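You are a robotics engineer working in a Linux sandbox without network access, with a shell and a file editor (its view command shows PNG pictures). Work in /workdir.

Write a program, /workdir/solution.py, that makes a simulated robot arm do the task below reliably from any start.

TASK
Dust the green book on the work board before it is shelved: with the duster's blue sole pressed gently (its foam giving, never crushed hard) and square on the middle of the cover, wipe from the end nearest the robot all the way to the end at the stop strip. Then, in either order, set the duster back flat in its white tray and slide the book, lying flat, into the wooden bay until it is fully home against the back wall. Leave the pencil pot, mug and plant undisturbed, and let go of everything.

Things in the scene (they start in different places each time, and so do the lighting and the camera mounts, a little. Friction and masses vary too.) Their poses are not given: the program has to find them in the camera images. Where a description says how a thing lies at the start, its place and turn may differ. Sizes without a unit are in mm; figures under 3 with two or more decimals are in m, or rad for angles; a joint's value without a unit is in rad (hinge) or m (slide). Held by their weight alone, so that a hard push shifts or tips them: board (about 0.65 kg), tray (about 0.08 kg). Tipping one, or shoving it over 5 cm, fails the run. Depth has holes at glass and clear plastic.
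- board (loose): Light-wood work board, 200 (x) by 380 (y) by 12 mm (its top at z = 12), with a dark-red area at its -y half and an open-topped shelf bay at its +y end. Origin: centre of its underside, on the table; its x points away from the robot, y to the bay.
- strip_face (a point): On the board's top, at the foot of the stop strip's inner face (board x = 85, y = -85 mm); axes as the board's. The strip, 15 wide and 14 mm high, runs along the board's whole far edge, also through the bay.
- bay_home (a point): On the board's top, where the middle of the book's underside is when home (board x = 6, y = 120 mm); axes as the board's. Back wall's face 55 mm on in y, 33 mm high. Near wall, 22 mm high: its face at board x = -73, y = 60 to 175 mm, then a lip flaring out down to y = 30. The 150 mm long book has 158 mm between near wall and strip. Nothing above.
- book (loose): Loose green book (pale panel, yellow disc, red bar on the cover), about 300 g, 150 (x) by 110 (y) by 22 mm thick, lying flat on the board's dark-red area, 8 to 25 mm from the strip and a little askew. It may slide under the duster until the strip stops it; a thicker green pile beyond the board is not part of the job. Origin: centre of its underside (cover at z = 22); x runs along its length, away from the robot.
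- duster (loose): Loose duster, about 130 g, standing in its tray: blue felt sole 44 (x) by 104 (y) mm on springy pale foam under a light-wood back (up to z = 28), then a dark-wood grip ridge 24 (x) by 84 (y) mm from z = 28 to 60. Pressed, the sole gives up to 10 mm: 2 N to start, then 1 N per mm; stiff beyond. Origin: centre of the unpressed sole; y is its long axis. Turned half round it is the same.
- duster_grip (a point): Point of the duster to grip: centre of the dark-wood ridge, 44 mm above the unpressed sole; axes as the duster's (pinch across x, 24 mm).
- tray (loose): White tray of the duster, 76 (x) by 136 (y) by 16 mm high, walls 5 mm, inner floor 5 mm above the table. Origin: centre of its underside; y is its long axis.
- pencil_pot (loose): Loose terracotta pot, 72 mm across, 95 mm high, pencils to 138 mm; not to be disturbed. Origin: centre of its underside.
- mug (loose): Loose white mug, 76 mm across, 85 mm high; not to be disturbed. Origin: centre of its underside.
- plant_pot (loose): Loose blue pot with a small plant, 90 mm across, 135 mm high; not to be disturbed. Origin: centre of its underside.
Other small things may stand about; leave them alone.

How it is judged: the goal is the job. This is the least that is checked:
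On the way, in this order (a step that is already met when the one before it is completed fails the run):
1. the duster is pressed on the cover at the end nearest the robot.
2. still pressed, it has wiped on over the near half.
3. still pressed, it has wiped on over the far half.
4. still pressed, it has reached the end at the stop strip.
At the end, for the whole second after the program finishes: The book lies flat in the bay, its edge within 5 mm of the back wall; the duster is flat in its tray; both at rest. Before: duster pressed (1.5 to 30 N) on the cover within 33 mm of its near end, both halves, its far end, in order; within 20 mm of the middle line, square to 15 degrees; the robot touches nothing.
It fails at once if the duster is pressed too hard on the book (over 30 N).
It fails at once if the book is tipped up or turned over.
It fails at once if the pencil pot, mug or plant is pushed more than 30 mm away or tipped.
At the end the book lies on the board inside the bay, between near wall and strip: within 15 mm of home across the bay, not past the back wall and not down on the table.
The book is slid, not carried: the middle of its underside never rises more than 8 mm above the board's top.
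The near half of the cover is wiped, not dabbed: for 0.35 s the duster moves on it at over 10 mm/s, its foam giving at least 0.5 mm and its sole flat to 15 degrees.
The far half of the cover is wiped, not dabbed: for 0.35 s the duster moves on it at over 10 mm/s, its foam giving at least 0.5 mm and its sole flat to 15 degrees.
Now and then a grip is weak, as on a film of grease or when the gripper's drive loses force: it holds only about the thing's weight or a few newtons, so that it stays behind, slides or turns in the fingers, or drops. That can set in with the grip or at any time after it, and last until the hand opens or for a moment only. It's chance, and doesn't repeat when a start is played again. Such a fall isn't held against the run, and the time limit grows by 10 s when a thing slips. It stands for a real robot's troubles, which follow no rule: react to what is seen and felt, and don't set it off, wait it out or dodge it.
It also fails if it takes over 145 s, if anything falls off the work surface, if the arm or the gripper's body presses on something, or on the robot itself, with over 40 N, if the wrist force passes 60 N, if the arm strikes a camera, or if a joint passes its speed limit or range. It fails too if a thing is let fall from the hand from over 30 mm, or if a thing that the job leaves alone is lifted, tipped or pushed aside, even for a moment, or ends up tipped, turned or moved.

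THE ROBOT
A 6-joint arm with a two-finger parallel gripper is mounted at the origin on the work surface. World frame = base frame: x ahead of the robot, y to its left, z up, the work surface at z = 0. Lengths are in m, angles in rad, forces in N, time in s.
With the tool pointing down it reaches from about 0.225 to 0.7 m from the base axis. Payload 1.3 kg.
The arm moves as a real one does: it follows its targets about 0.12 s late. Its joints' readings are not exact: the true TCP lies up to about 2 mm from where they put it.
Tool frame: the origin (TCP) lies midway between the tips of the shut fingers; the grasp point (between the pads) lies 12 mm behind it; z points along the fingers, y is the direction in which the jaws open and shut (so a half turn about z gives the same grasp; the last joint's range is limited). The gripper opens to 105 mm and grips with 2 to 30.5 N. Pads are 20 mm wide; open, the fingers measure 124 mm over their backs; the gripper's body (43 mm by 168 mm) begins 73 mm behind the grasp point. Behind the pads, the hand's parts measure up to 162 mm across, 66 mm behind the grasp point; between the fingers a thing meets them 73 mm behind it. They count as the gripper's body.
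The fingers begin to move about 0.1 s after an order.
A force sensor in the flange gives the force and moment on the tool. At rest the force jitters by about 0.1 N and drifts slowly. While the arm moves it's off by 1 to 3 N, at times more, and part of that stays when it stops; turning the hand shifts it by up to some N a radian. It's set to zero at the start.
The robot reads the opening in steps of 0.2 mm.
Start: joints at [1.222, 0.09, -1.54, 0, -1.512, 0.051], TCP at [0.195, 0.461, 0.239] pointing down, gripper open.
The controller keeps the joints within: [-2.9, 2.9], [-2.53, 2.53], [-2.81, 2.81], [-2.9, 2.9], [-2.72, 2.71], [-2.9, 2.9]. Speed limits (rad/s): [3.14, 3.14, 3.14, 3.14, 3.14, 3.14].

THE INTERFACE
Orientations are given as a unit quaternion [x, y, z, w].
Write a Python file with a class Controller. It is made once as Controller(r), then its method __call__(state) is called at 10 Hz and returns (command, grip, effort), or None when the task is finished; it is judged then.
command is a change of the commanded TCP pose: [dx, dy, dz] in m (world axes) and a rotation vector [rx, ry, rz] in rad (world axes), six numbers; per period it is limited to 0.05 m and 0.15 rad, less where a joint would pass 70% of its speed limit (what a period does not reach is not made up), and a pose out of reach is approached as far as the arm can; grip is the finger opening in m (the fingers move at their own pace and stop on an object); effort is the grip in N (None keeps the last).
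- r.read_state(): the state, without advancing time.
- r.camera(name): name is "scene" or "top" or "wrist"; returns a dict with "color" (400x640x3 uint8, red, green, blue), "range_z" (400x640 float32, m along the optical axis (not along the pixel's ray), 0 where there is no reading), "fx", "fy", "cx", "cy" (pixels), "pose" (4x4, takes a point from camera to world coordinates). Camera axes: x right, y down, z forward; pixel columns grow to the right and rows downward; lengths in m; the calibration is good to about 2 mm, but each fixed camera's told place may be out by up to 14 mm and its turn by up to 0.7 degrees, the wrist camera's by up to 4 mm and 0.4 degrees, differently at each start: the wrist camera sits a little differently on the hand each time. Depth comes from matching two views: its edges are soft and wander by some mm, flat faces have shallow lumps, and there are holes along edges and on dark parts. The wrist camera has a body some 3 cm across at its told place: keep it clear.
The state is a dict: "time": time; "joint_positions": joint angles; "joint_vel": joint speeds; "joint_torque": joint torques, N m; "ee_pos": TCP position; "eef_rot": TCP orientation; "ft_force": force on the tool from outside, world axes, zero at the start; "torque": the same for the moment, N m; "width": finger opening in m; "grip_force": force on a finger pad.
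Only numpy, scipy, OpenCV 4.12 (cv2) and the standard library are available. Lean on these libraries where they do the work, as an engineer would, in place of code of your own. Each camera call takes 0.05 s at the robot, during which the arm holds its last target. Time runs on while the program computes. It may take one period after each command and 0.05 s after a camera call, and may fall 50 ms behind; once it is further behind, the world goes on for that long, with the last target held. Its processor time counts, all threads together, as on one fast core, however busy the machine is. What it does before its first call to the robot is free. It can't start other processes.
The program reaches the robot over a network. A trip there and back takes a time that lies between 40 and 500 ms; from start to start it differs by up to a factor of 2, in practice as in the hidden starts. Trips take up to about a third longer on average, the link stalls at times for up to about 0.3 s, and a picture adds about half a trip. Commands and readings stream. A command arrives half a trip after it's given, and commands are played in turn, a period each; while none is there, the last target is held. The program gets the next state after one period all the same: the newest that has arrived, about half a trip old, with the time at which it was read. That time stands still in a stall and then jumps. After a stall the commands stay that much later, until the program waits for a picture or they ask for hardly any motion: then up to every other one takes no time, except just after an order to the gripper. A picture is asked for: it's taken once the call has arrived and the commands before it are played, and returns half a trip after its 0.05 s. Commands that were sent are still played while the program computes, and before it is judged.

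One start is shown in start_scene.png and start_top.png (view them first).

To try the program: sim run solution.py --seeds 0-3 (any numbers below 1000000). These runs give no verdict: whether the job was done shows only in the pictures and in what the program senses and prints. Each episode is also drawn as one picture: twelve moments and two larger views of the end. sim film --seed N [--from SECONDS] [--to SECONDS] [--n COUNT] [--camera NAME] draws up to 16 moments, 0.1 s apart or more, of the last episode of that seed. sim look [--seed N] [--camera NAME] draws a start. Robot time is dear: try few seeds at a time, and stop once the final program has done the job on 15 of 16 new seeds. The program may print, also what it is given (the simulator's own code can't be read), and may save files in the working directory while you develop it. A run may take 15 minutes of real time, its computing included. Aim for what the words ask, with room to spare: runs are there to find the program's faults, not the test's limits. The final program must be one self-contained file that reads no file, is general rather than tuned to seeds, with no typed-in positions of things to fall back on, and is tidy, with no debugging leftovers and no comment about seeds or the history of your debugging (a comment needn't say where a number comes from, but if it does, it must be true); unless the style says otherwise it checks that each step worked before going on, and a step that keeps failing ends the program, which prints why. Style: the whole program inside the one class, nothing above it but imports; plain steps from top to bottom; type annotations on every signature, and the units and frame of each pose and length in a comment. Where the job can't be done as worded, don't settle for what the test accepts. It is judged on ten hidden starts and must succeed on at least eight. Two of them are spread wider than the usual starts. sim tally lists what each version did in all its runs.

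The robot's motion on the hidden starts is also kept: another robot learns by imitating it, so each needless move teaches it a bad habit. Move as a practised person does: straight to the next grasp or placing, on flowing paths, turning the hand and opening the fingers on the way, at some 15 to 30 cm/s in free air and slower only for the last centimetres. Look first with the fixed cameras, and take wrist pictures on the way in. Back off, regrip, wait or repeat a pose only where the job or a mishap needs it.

View /workdir/start_scene.png

View /workdir/start_top.png

```bash
cd /workdir; ls -la; sim --help; sim run --help; sim look --help; sim film --help; nproc; python3 -V
```

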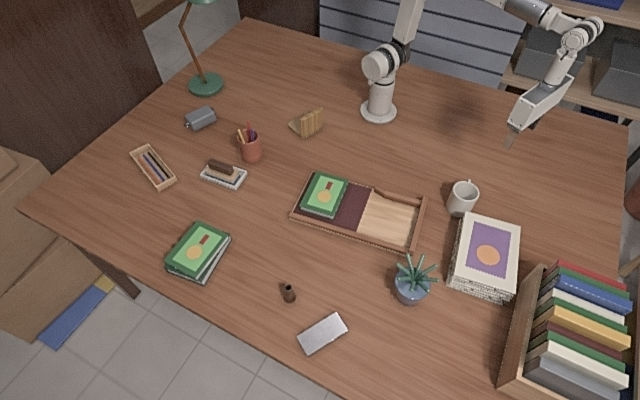

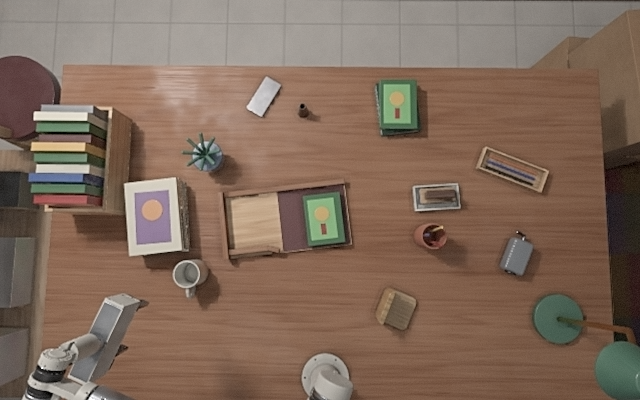

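```text
total 736
drwxr-xr-x  3 agent agent   4096 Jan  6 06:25 .
drwxr-xr-x 23 root  root    4096 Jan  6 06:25 ..
drwxr-xr-x  2 agent agent   4096 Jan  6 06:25 pics
-rw-r--r--  1 agent agent 392191 Jan  1  1970 start_scene.png
-rw-r--r--  1 agent agent 346123 Jan  1  1970 start_top.png
usage: sim [-h] {run,look,film,tally} ...

positional arguments:
  {run,look,film,tally}

options:
  -h, --help            show this help message and exit
usage: sim run [-h] [--seeds SEEDS] [--film] program

positional arguments:
  program

options:
  -h, --help     show this help message and exit
  --seeds SEEDS
  --film
usage: sim look [-h] [--seed SEED] [--camera CAMERA]

options:
  -h, --help       show this help message and exit
  --seed SEED
  --camera CAMERA
usage: sim film [-h] [--seed SEED] [--from START] [--to STOP] [--n N]
                [--camera CAMERA]

options:
  -h, --help       show this help message and exit
  --seed SEED
  --from START
  --to STOP
  --n N
  --camera CAMERA
4
Python 3.13.15
```

```bash
cd /workdir; mkdir -p data; cat > cap.py <<'E'
import numpy as np, pickle, time, glob
class Controller:
    def __init__(s, r):
        s.r=r
    def __call__(s, st):
        d={'st':st}
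        for n in ('top','scene','wrist'):
            d[n]=s.r.camera(n)
            print(n, s.r.read_state()['time'])
        k=len(glob.glob('/workdir/data/cap*'))
        fn='/workdir/data/cap_%d.pkl'%(time.time()*1000)
        pickle.dump(d,open(fn,'wb'))
        print(fn); print(st)
        for n in ('top','scene','wrist'): print(n,{k:v for k,v in d[n].items() if k not in('color','range_z')})
        return None
E
time sim run cap.py --seeds 0-1; ls data pics; sim tally; python3 -c "import matplotlib, cv2, scipy"
```

```text
seed 0: ran (3.28 s)
  peaks (forces smoothed over 0.04 s; joint_speed as a share of its limit): {'wrist_N': 0.02, 'joint_speed': 0.0}
  printed:
    top 0.4417
    scene 1.1417
    wrist 1.7833
    /workdir/data/cap_1799216750951.pkl
    {'time': 0.0, 'joint_positions': array([ 1.22149356e+00,  9.09394259e-02, -1.53980429e+00,  1.18978986e-04,
           -1.51149954e+00,  5.04820560e-02]), 'joint_vel': array([ 1.78906265e-03, -8.28561513e-04, -3.03263379e-03, -1.31584840e-03,
           -2.14042632e-03, -5.28298310e-06]), 'joint_torque': array([ 3.17953287e-03, -1.17684431e+01,  1.01722911e+01, -3.35370474e-01,
           -3.73987611e-03,  1.62594046e-03]), 'ee_pos': array([0.19457083, 0.46056424, 0.23817801]), 'eef_rot': array([ 8.33434616e-01,  5.52617979e-01, -2.96973615e-04,  1.45447479e-04]), 'ft_force': array([0., 0., 0.]), 'torque': array([-5.50390926e-05, -7.74417616e-04,  4.68453270e-04]), 'grip_force': 0.0, 'width': 0.10509399999999999}
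    top {'fx': 398.2537535758554, 'fy': 398.2537535758554, 'cx': 319.1822607390334, 'cy': 201.08141529184448, 'pose': array([[ 5.34723572e-03, -9.93054464e-01,  1.17533988e-01,
             3.96222749e-01],
           [-9.99985326e-01, -5.20808409e-03,  1.49102484e-03,
             1.95043495e-02],
           [-8.68541980e-04, -1.17540236e-01, -9.93067741e-01,
             1.21048599e+00],
           [ 0.00000000e+00,  0.00000000e+00,  0.00000000e+00,
             1.00000000e+00]])}
    scene {'fx': 382.30431290080423, 'fy': 382.30431290080423, 'cx': 317.39203415456416, 'cy': 201.83093087575716, 'pose': array([[-0.43380065,  0.72607849, -0.53350447,  1.13082073],
           [ 0.90091956,  0.35788085, -0.24548979,  0.30291313],
           [ 0.01268618, -0.58713824, -0.80938726,  0.99266654],
           [ 0.        ,  0.        ,  0.        ,  1.        ]])}
    wrist {'fx': 281.555284078609, 'fy': 281.555284078609, 'cx': 321.359755656011, 'cy': 200.08397586246593, 'pose': array([[ 9.21313303e-01, -3.69933580e-01, -1.19711919e-01,
             2.31458484e-01],
           [-3.88821034e-01, -8.76538428e-01, -2.83722732e-01,
             5.35282037e-01],
           [ 2.64684192e-05,  3.07944040e-01, -9.51404471e-01,
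             3.82838749e-01],
           [ 0.00000000e+00,  0.00000000e+00,  0.00000000e+00,
             1.00000000e+00]])}
seed 1: ran (3.4 s)
  peaks (forces smoothed over 0.04 s; joint_speed as a share of its limit): {'wrist_N': 0.02, 'joint_speed': 0.0}
  printed:
    top 0.4583
    scene 1.175
    wrist 1.8417
    /workdir/data/cap_1799216751032.pkl
    {'time': 0.0, 'joint_positions': array([ 1.22150180e+00,  9.09469771e-02, -1.53981578e+00,  1.10777357e-04,
           -1.51149721e+00,  5.05038502e-02]), 'joint_vel': array([-5.07293754e-04,  7.90209599e-04, -2.54286055e-03, -7.19997481e-05,
            4.24961676e-03,  2.89219145e-03]), 'joint_torque': array([ 4.05500537e-03, -1.17737371e+01,  1.01742892e+01, -3.34770925e-01,
            7.21336880e-04,  3.77060863e-03]), 'ee_pos': array([0.19456826, 0.46056241, 0.23816913]), 'eef_rot': array([ 8.33438225e-01,  5.52612533e-01, -3.01263117e-04,  1.53709183e-04]), 'ft_force': array([0., 0., 0.]), 'torque': array([0.00897594, 0.00598362, 0.00338223]), 'grip_force': 0.0, 'width': 0.10509399999999999}
    top {'fx': 398.2537535758554, 'fy': 398.2537535758554, 'cx': 319.1822607390334, 'cy': 201.08141529184448, 'pose': array([[ 0.01457075, -0.99239481,  0.12223026,  0.3856881 ],
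           [-0.99968256, -0.01697126, -0.01862117,  0.0432002 ],
           [ 0.02055396, -0.12192013, -0.99232707,  1.18602174],
           [ 0.        ,  0.        ,  0.        ,  1.        ]])}
    scene {'fx': 382.30431290080423, 'fy': 382.30431290080423, 'cx': 317.39203415456416, 'cy': 201.83093087575716, 'pose': array([[-0.4670573 ,  0.73230799, -0.49556279,  1.11843249],
           [ 0.88417705,  0.38083004, -0.27055394,  0.32599797],
           [-0.00940362, -0.56452944, -0.82535937,  0.98544291],
           [ 0.        ,  0.        ,  0.        ,  1.        ]])}
    wrist {'fx': 281.555284078609, 'fy': 281.555284078609, 'cx': 321.359755656011, 'cy': 200.08397586246593, 'pose': array([[ 9.21313210e-01, -3.69933851e-01, -1.19711799e-01,
             2.31458824e-01],
           [-3.88821255e-01, -8.76538260e-01, -2.83722947e-01,
             5.35282019e-01],
           [ 2.67505718e-05,  3.07944191e-01, -9.51404422e-01,
             3.82840734e-01],
           [ 0.00000000e+00,  0.00000000e+00,  0.00000000e+00,
             1.00000000e+00]])}
2 run
data:
cap_1799216750951.pkl
cap_1799216751032.pkl

pics:
version 1, cap.py: 2 runs, on seeds 0-1; peak wrist force 0 N, highest fall 0 mm, largest shift of a thing to be left alone 0 mm
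The program as it stands hasn't run.

real	0m8.627s
user	0m0.033s
sys	0m0.004s
Traceback (most recent call last):
  File "<string>", line 1, in <module>
    import matplotlib, cv2, scipy
ModuleNotFoundError: No module named 'matplotlib'
```

```bash
cd /workdir; for s in 0 1 2 3 4 5 6 7 8 9 10 11; do sim look --seed $s --camera top; done; sim look --seed 0 --camera wrist; ls -la pics .
```

```text
picture: /workdir/pics/look_1.png
picture: /workdir/pics/look_2.png
picture: /workdir/pics/look_3.png
picture: /workdir/pics/look_4.png
picture: /workdir/pics/look_5.png
picture: /workdir/pics/look_6.png
picture: /workdir/pics/look_7.png
picture: /workdir/pics/look_8.png
picture: /workdir/pics/look_9.png
picture: /workdir/pics/look_10.png
picture: /workdir/pics/look_11.png
picture: /workdir/pics/look_12.png
picture: /workdir/pics/look_13.png
.:
total 744
drwxr-xr-x  4 agent agent   4096 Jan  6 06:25 .
drwxr-xr-x 23 root  root    4096 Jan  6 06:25 ..
-rw-r--r--  1 agent agent    562 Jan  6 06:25 cap.py
drwxr-xr-x  2 agent agent   4096 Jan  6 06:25 data
drwxr-xr-x  2 agent agent   4096 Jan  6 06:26 pics
-rw-r--r--  1 agent agent 392191 Jan  1  1970 start_scene.png
-rw-r--r--  1 agent agent 346123 Jan  1  1970 start_top.png

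pics:
total 4432
drwxr-xr-x 2 agent agent   4096 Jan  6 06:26 .
drwxr-xr-x 4 agent agent   4096 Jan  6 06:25 ..
-rw-r--r-- 1 agent agent 349039 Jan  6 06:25 look_1.png
-rw-r--r-- 1 agent agent 345778 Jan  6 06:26 look_10.png
-rw-r--r-- 1 agent agent 345492 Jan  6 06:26 look_11.png
-rw-r--r-- 1 agent agent 352078 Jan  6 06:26 look_12.png
-rw-r--r-- 1 agent agent 332606 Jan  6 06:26 look_13.png
-rw-r--r-- 1 agent agent 348400 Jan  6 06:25 look_2.png
-rw-r--r-- 1 agent agent 344240 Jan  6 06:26 look_3.png
-rw-r--r-- 1 agent agent 347914 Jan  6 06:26 look_4.png
-rw-r--r-- 1 agent agent 344949 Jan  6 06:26 look_5.png
-rw-r--r-- 1 agent agent 349886 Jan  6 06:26 look_6.png
-rw-r--r-- 1 agent agent 344024 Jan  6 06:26 look_7.png
-rw-r--r-- 1 agent agent 345406 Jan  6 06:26 look_8.png
-rw-r--r-- 1 agent agent 352049 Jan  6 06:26 look_9.png
```

```bash
cd /workdir; python3 -c "
import cv2,numpy as np
I=[cv2.imread(f'pics/look_{i}.png') for i in range(1,13)]
print(I[0].shape)
cv2.imwrite('m.png',np.vstack([np.hstack(I[i:i+3]) for i in range(0,12,3)]))"
```

View /workdir/m.png

View /workdir/pics/look_13.png

```text
(400, 640, 3)
```

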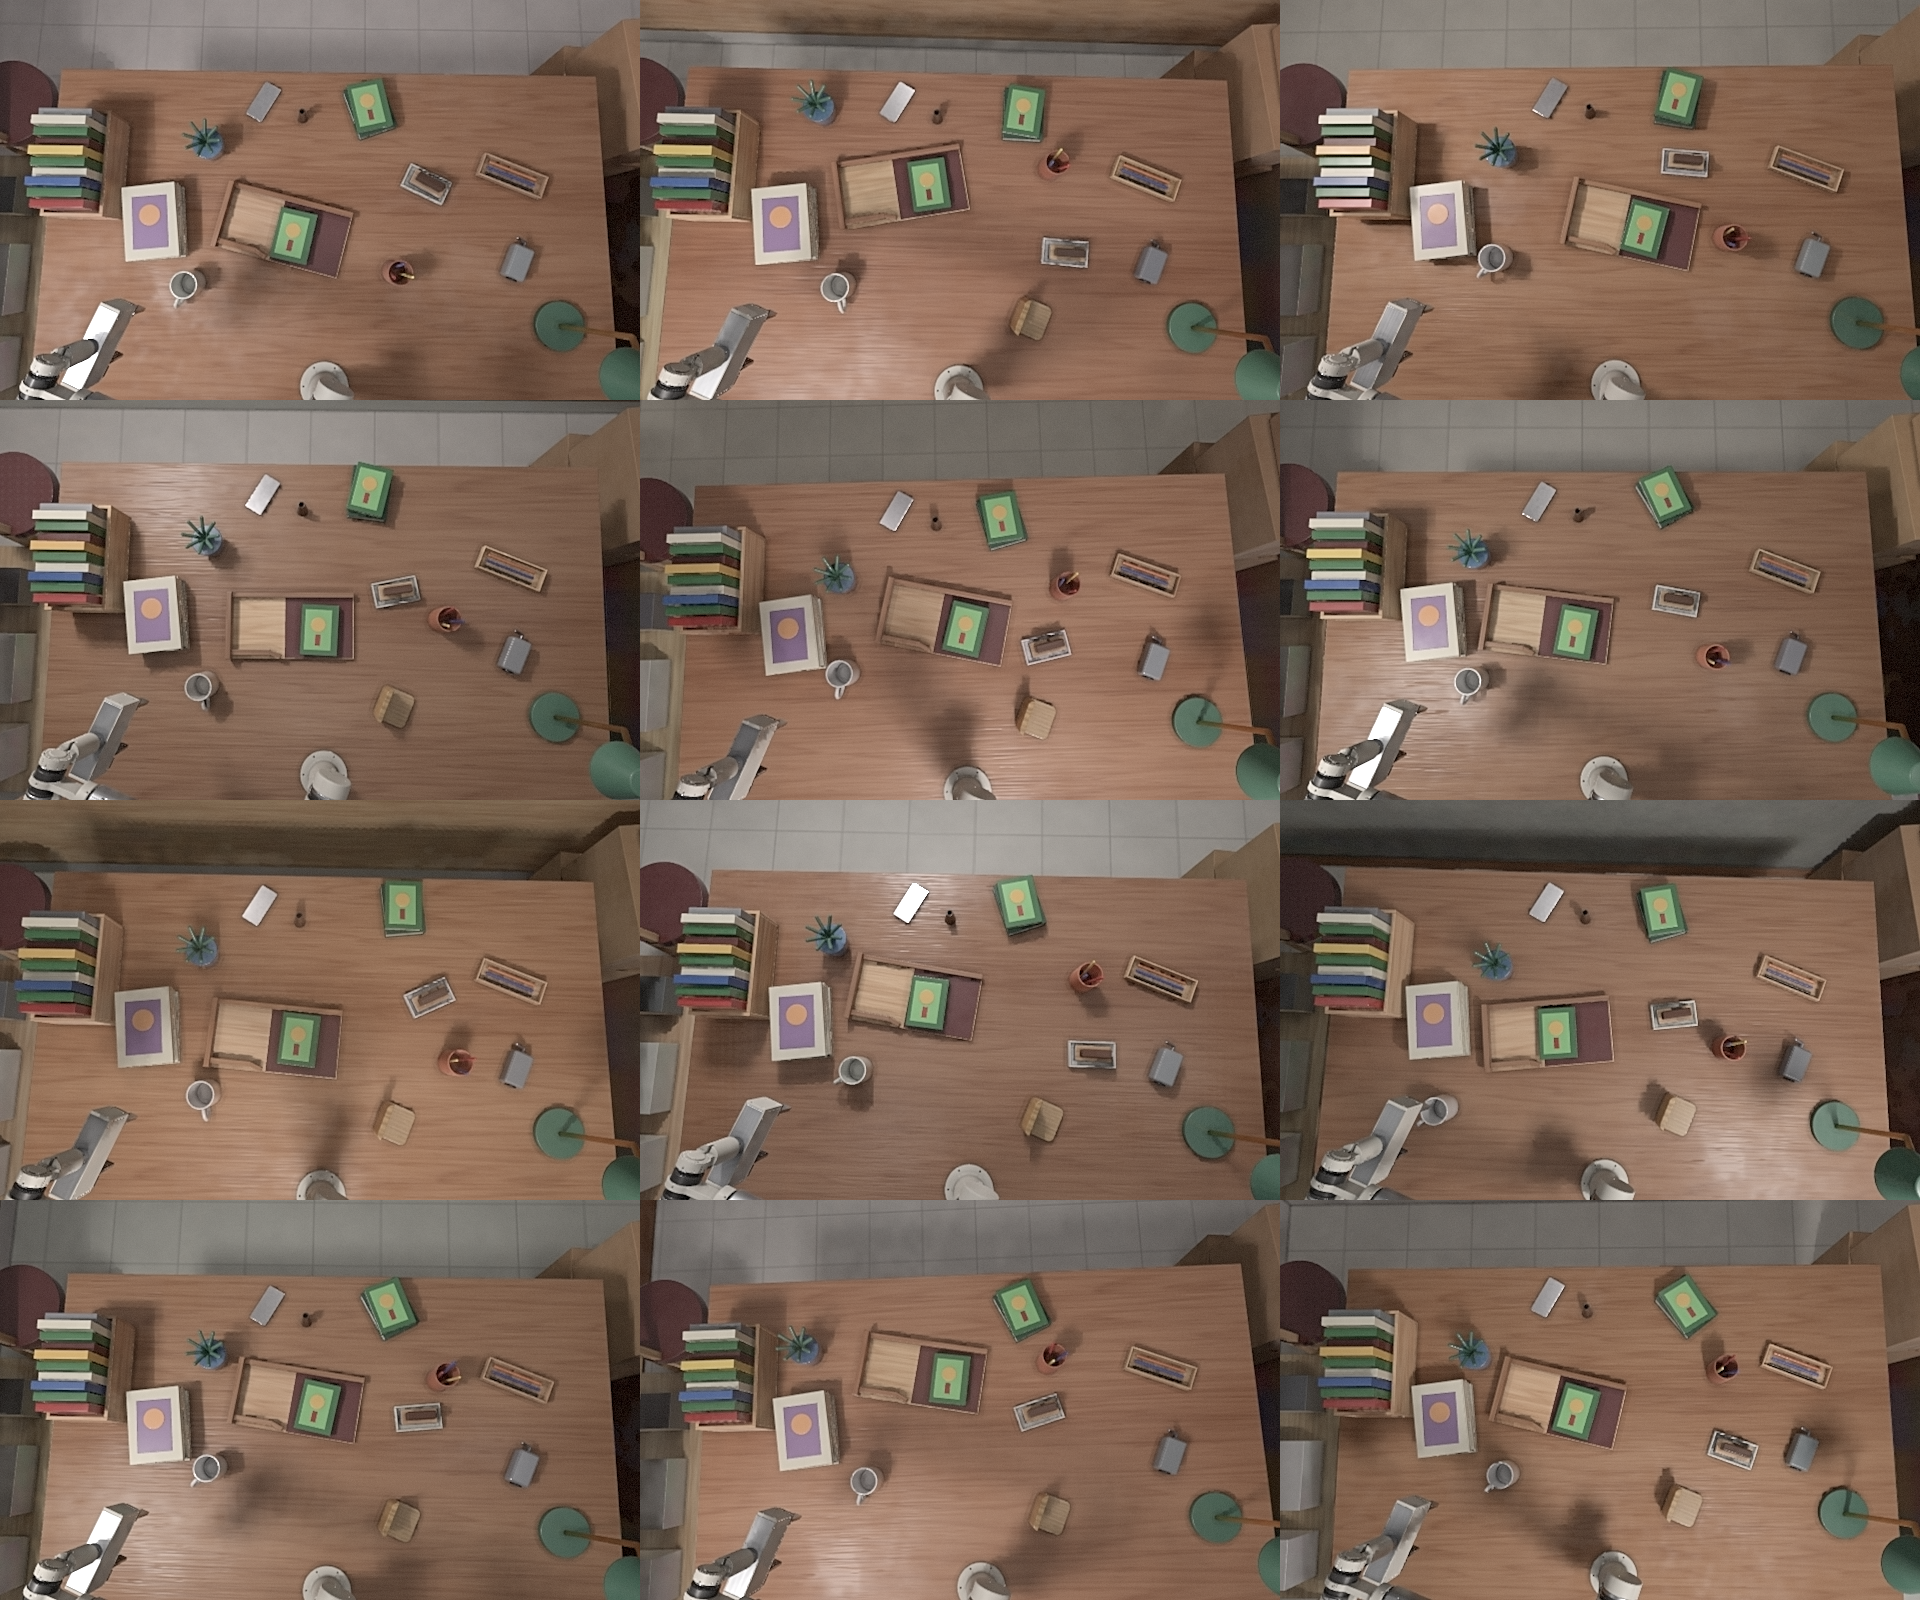

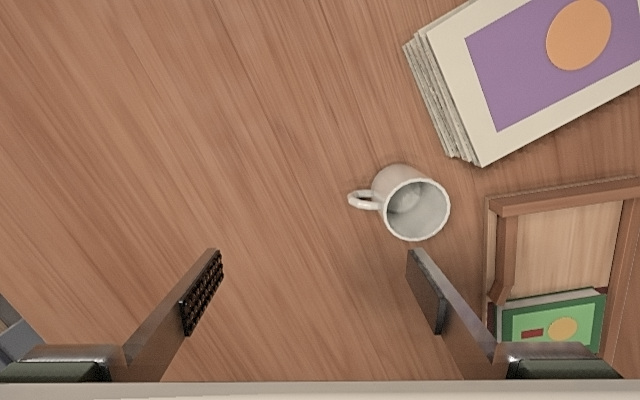

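```bash
cd /workdir; cat > v.py <<'E'
import pickle,glob,numpy as np,cv2
def cloud(c):
    z=c['range_z'];v,u=np.indices(z.shape)
    P=np.stack([(u-c['cx'])/c['fx']*z,(v-c['cy'])/c['fy']*z,z],-1)
    return P@c['pose'][:3,:3].T+c['pose'][:3,3], z>0
def hcol(c,lo=-.01,hi=.08):
    P,ok=cloud(c)
    im=cv2.applyColorMap(np.uint8(np.clip((P[...,2]-lo)/(hi-lo),0,1)*255),cv2.COLORMAP_TURBO); im[~ok]=0
    return im
if __name__=='__main__':
    d=pickle.load(open(sorted(glob.glob('data/cap*'))[0],'rb'))
    rows=[]
    for n,(x0,y0) in (('top',(190,130)),('scene',(170,110)),('wrist',(320,200))):
        c=d[n]; f=lambda im:cv2.resize(im[y0:y0+180,x0:x0+320],None,fx=3,fy=3,interpolation=cv2.INTER_NEAREST)
        rows.append(np.hstack([f(c['color'][...,::-1]),f(hcol(c))]))
    cv2.imwrite('m.png',np.vstack(rows))
E
python3 v.py
```

View /workdir/m.png

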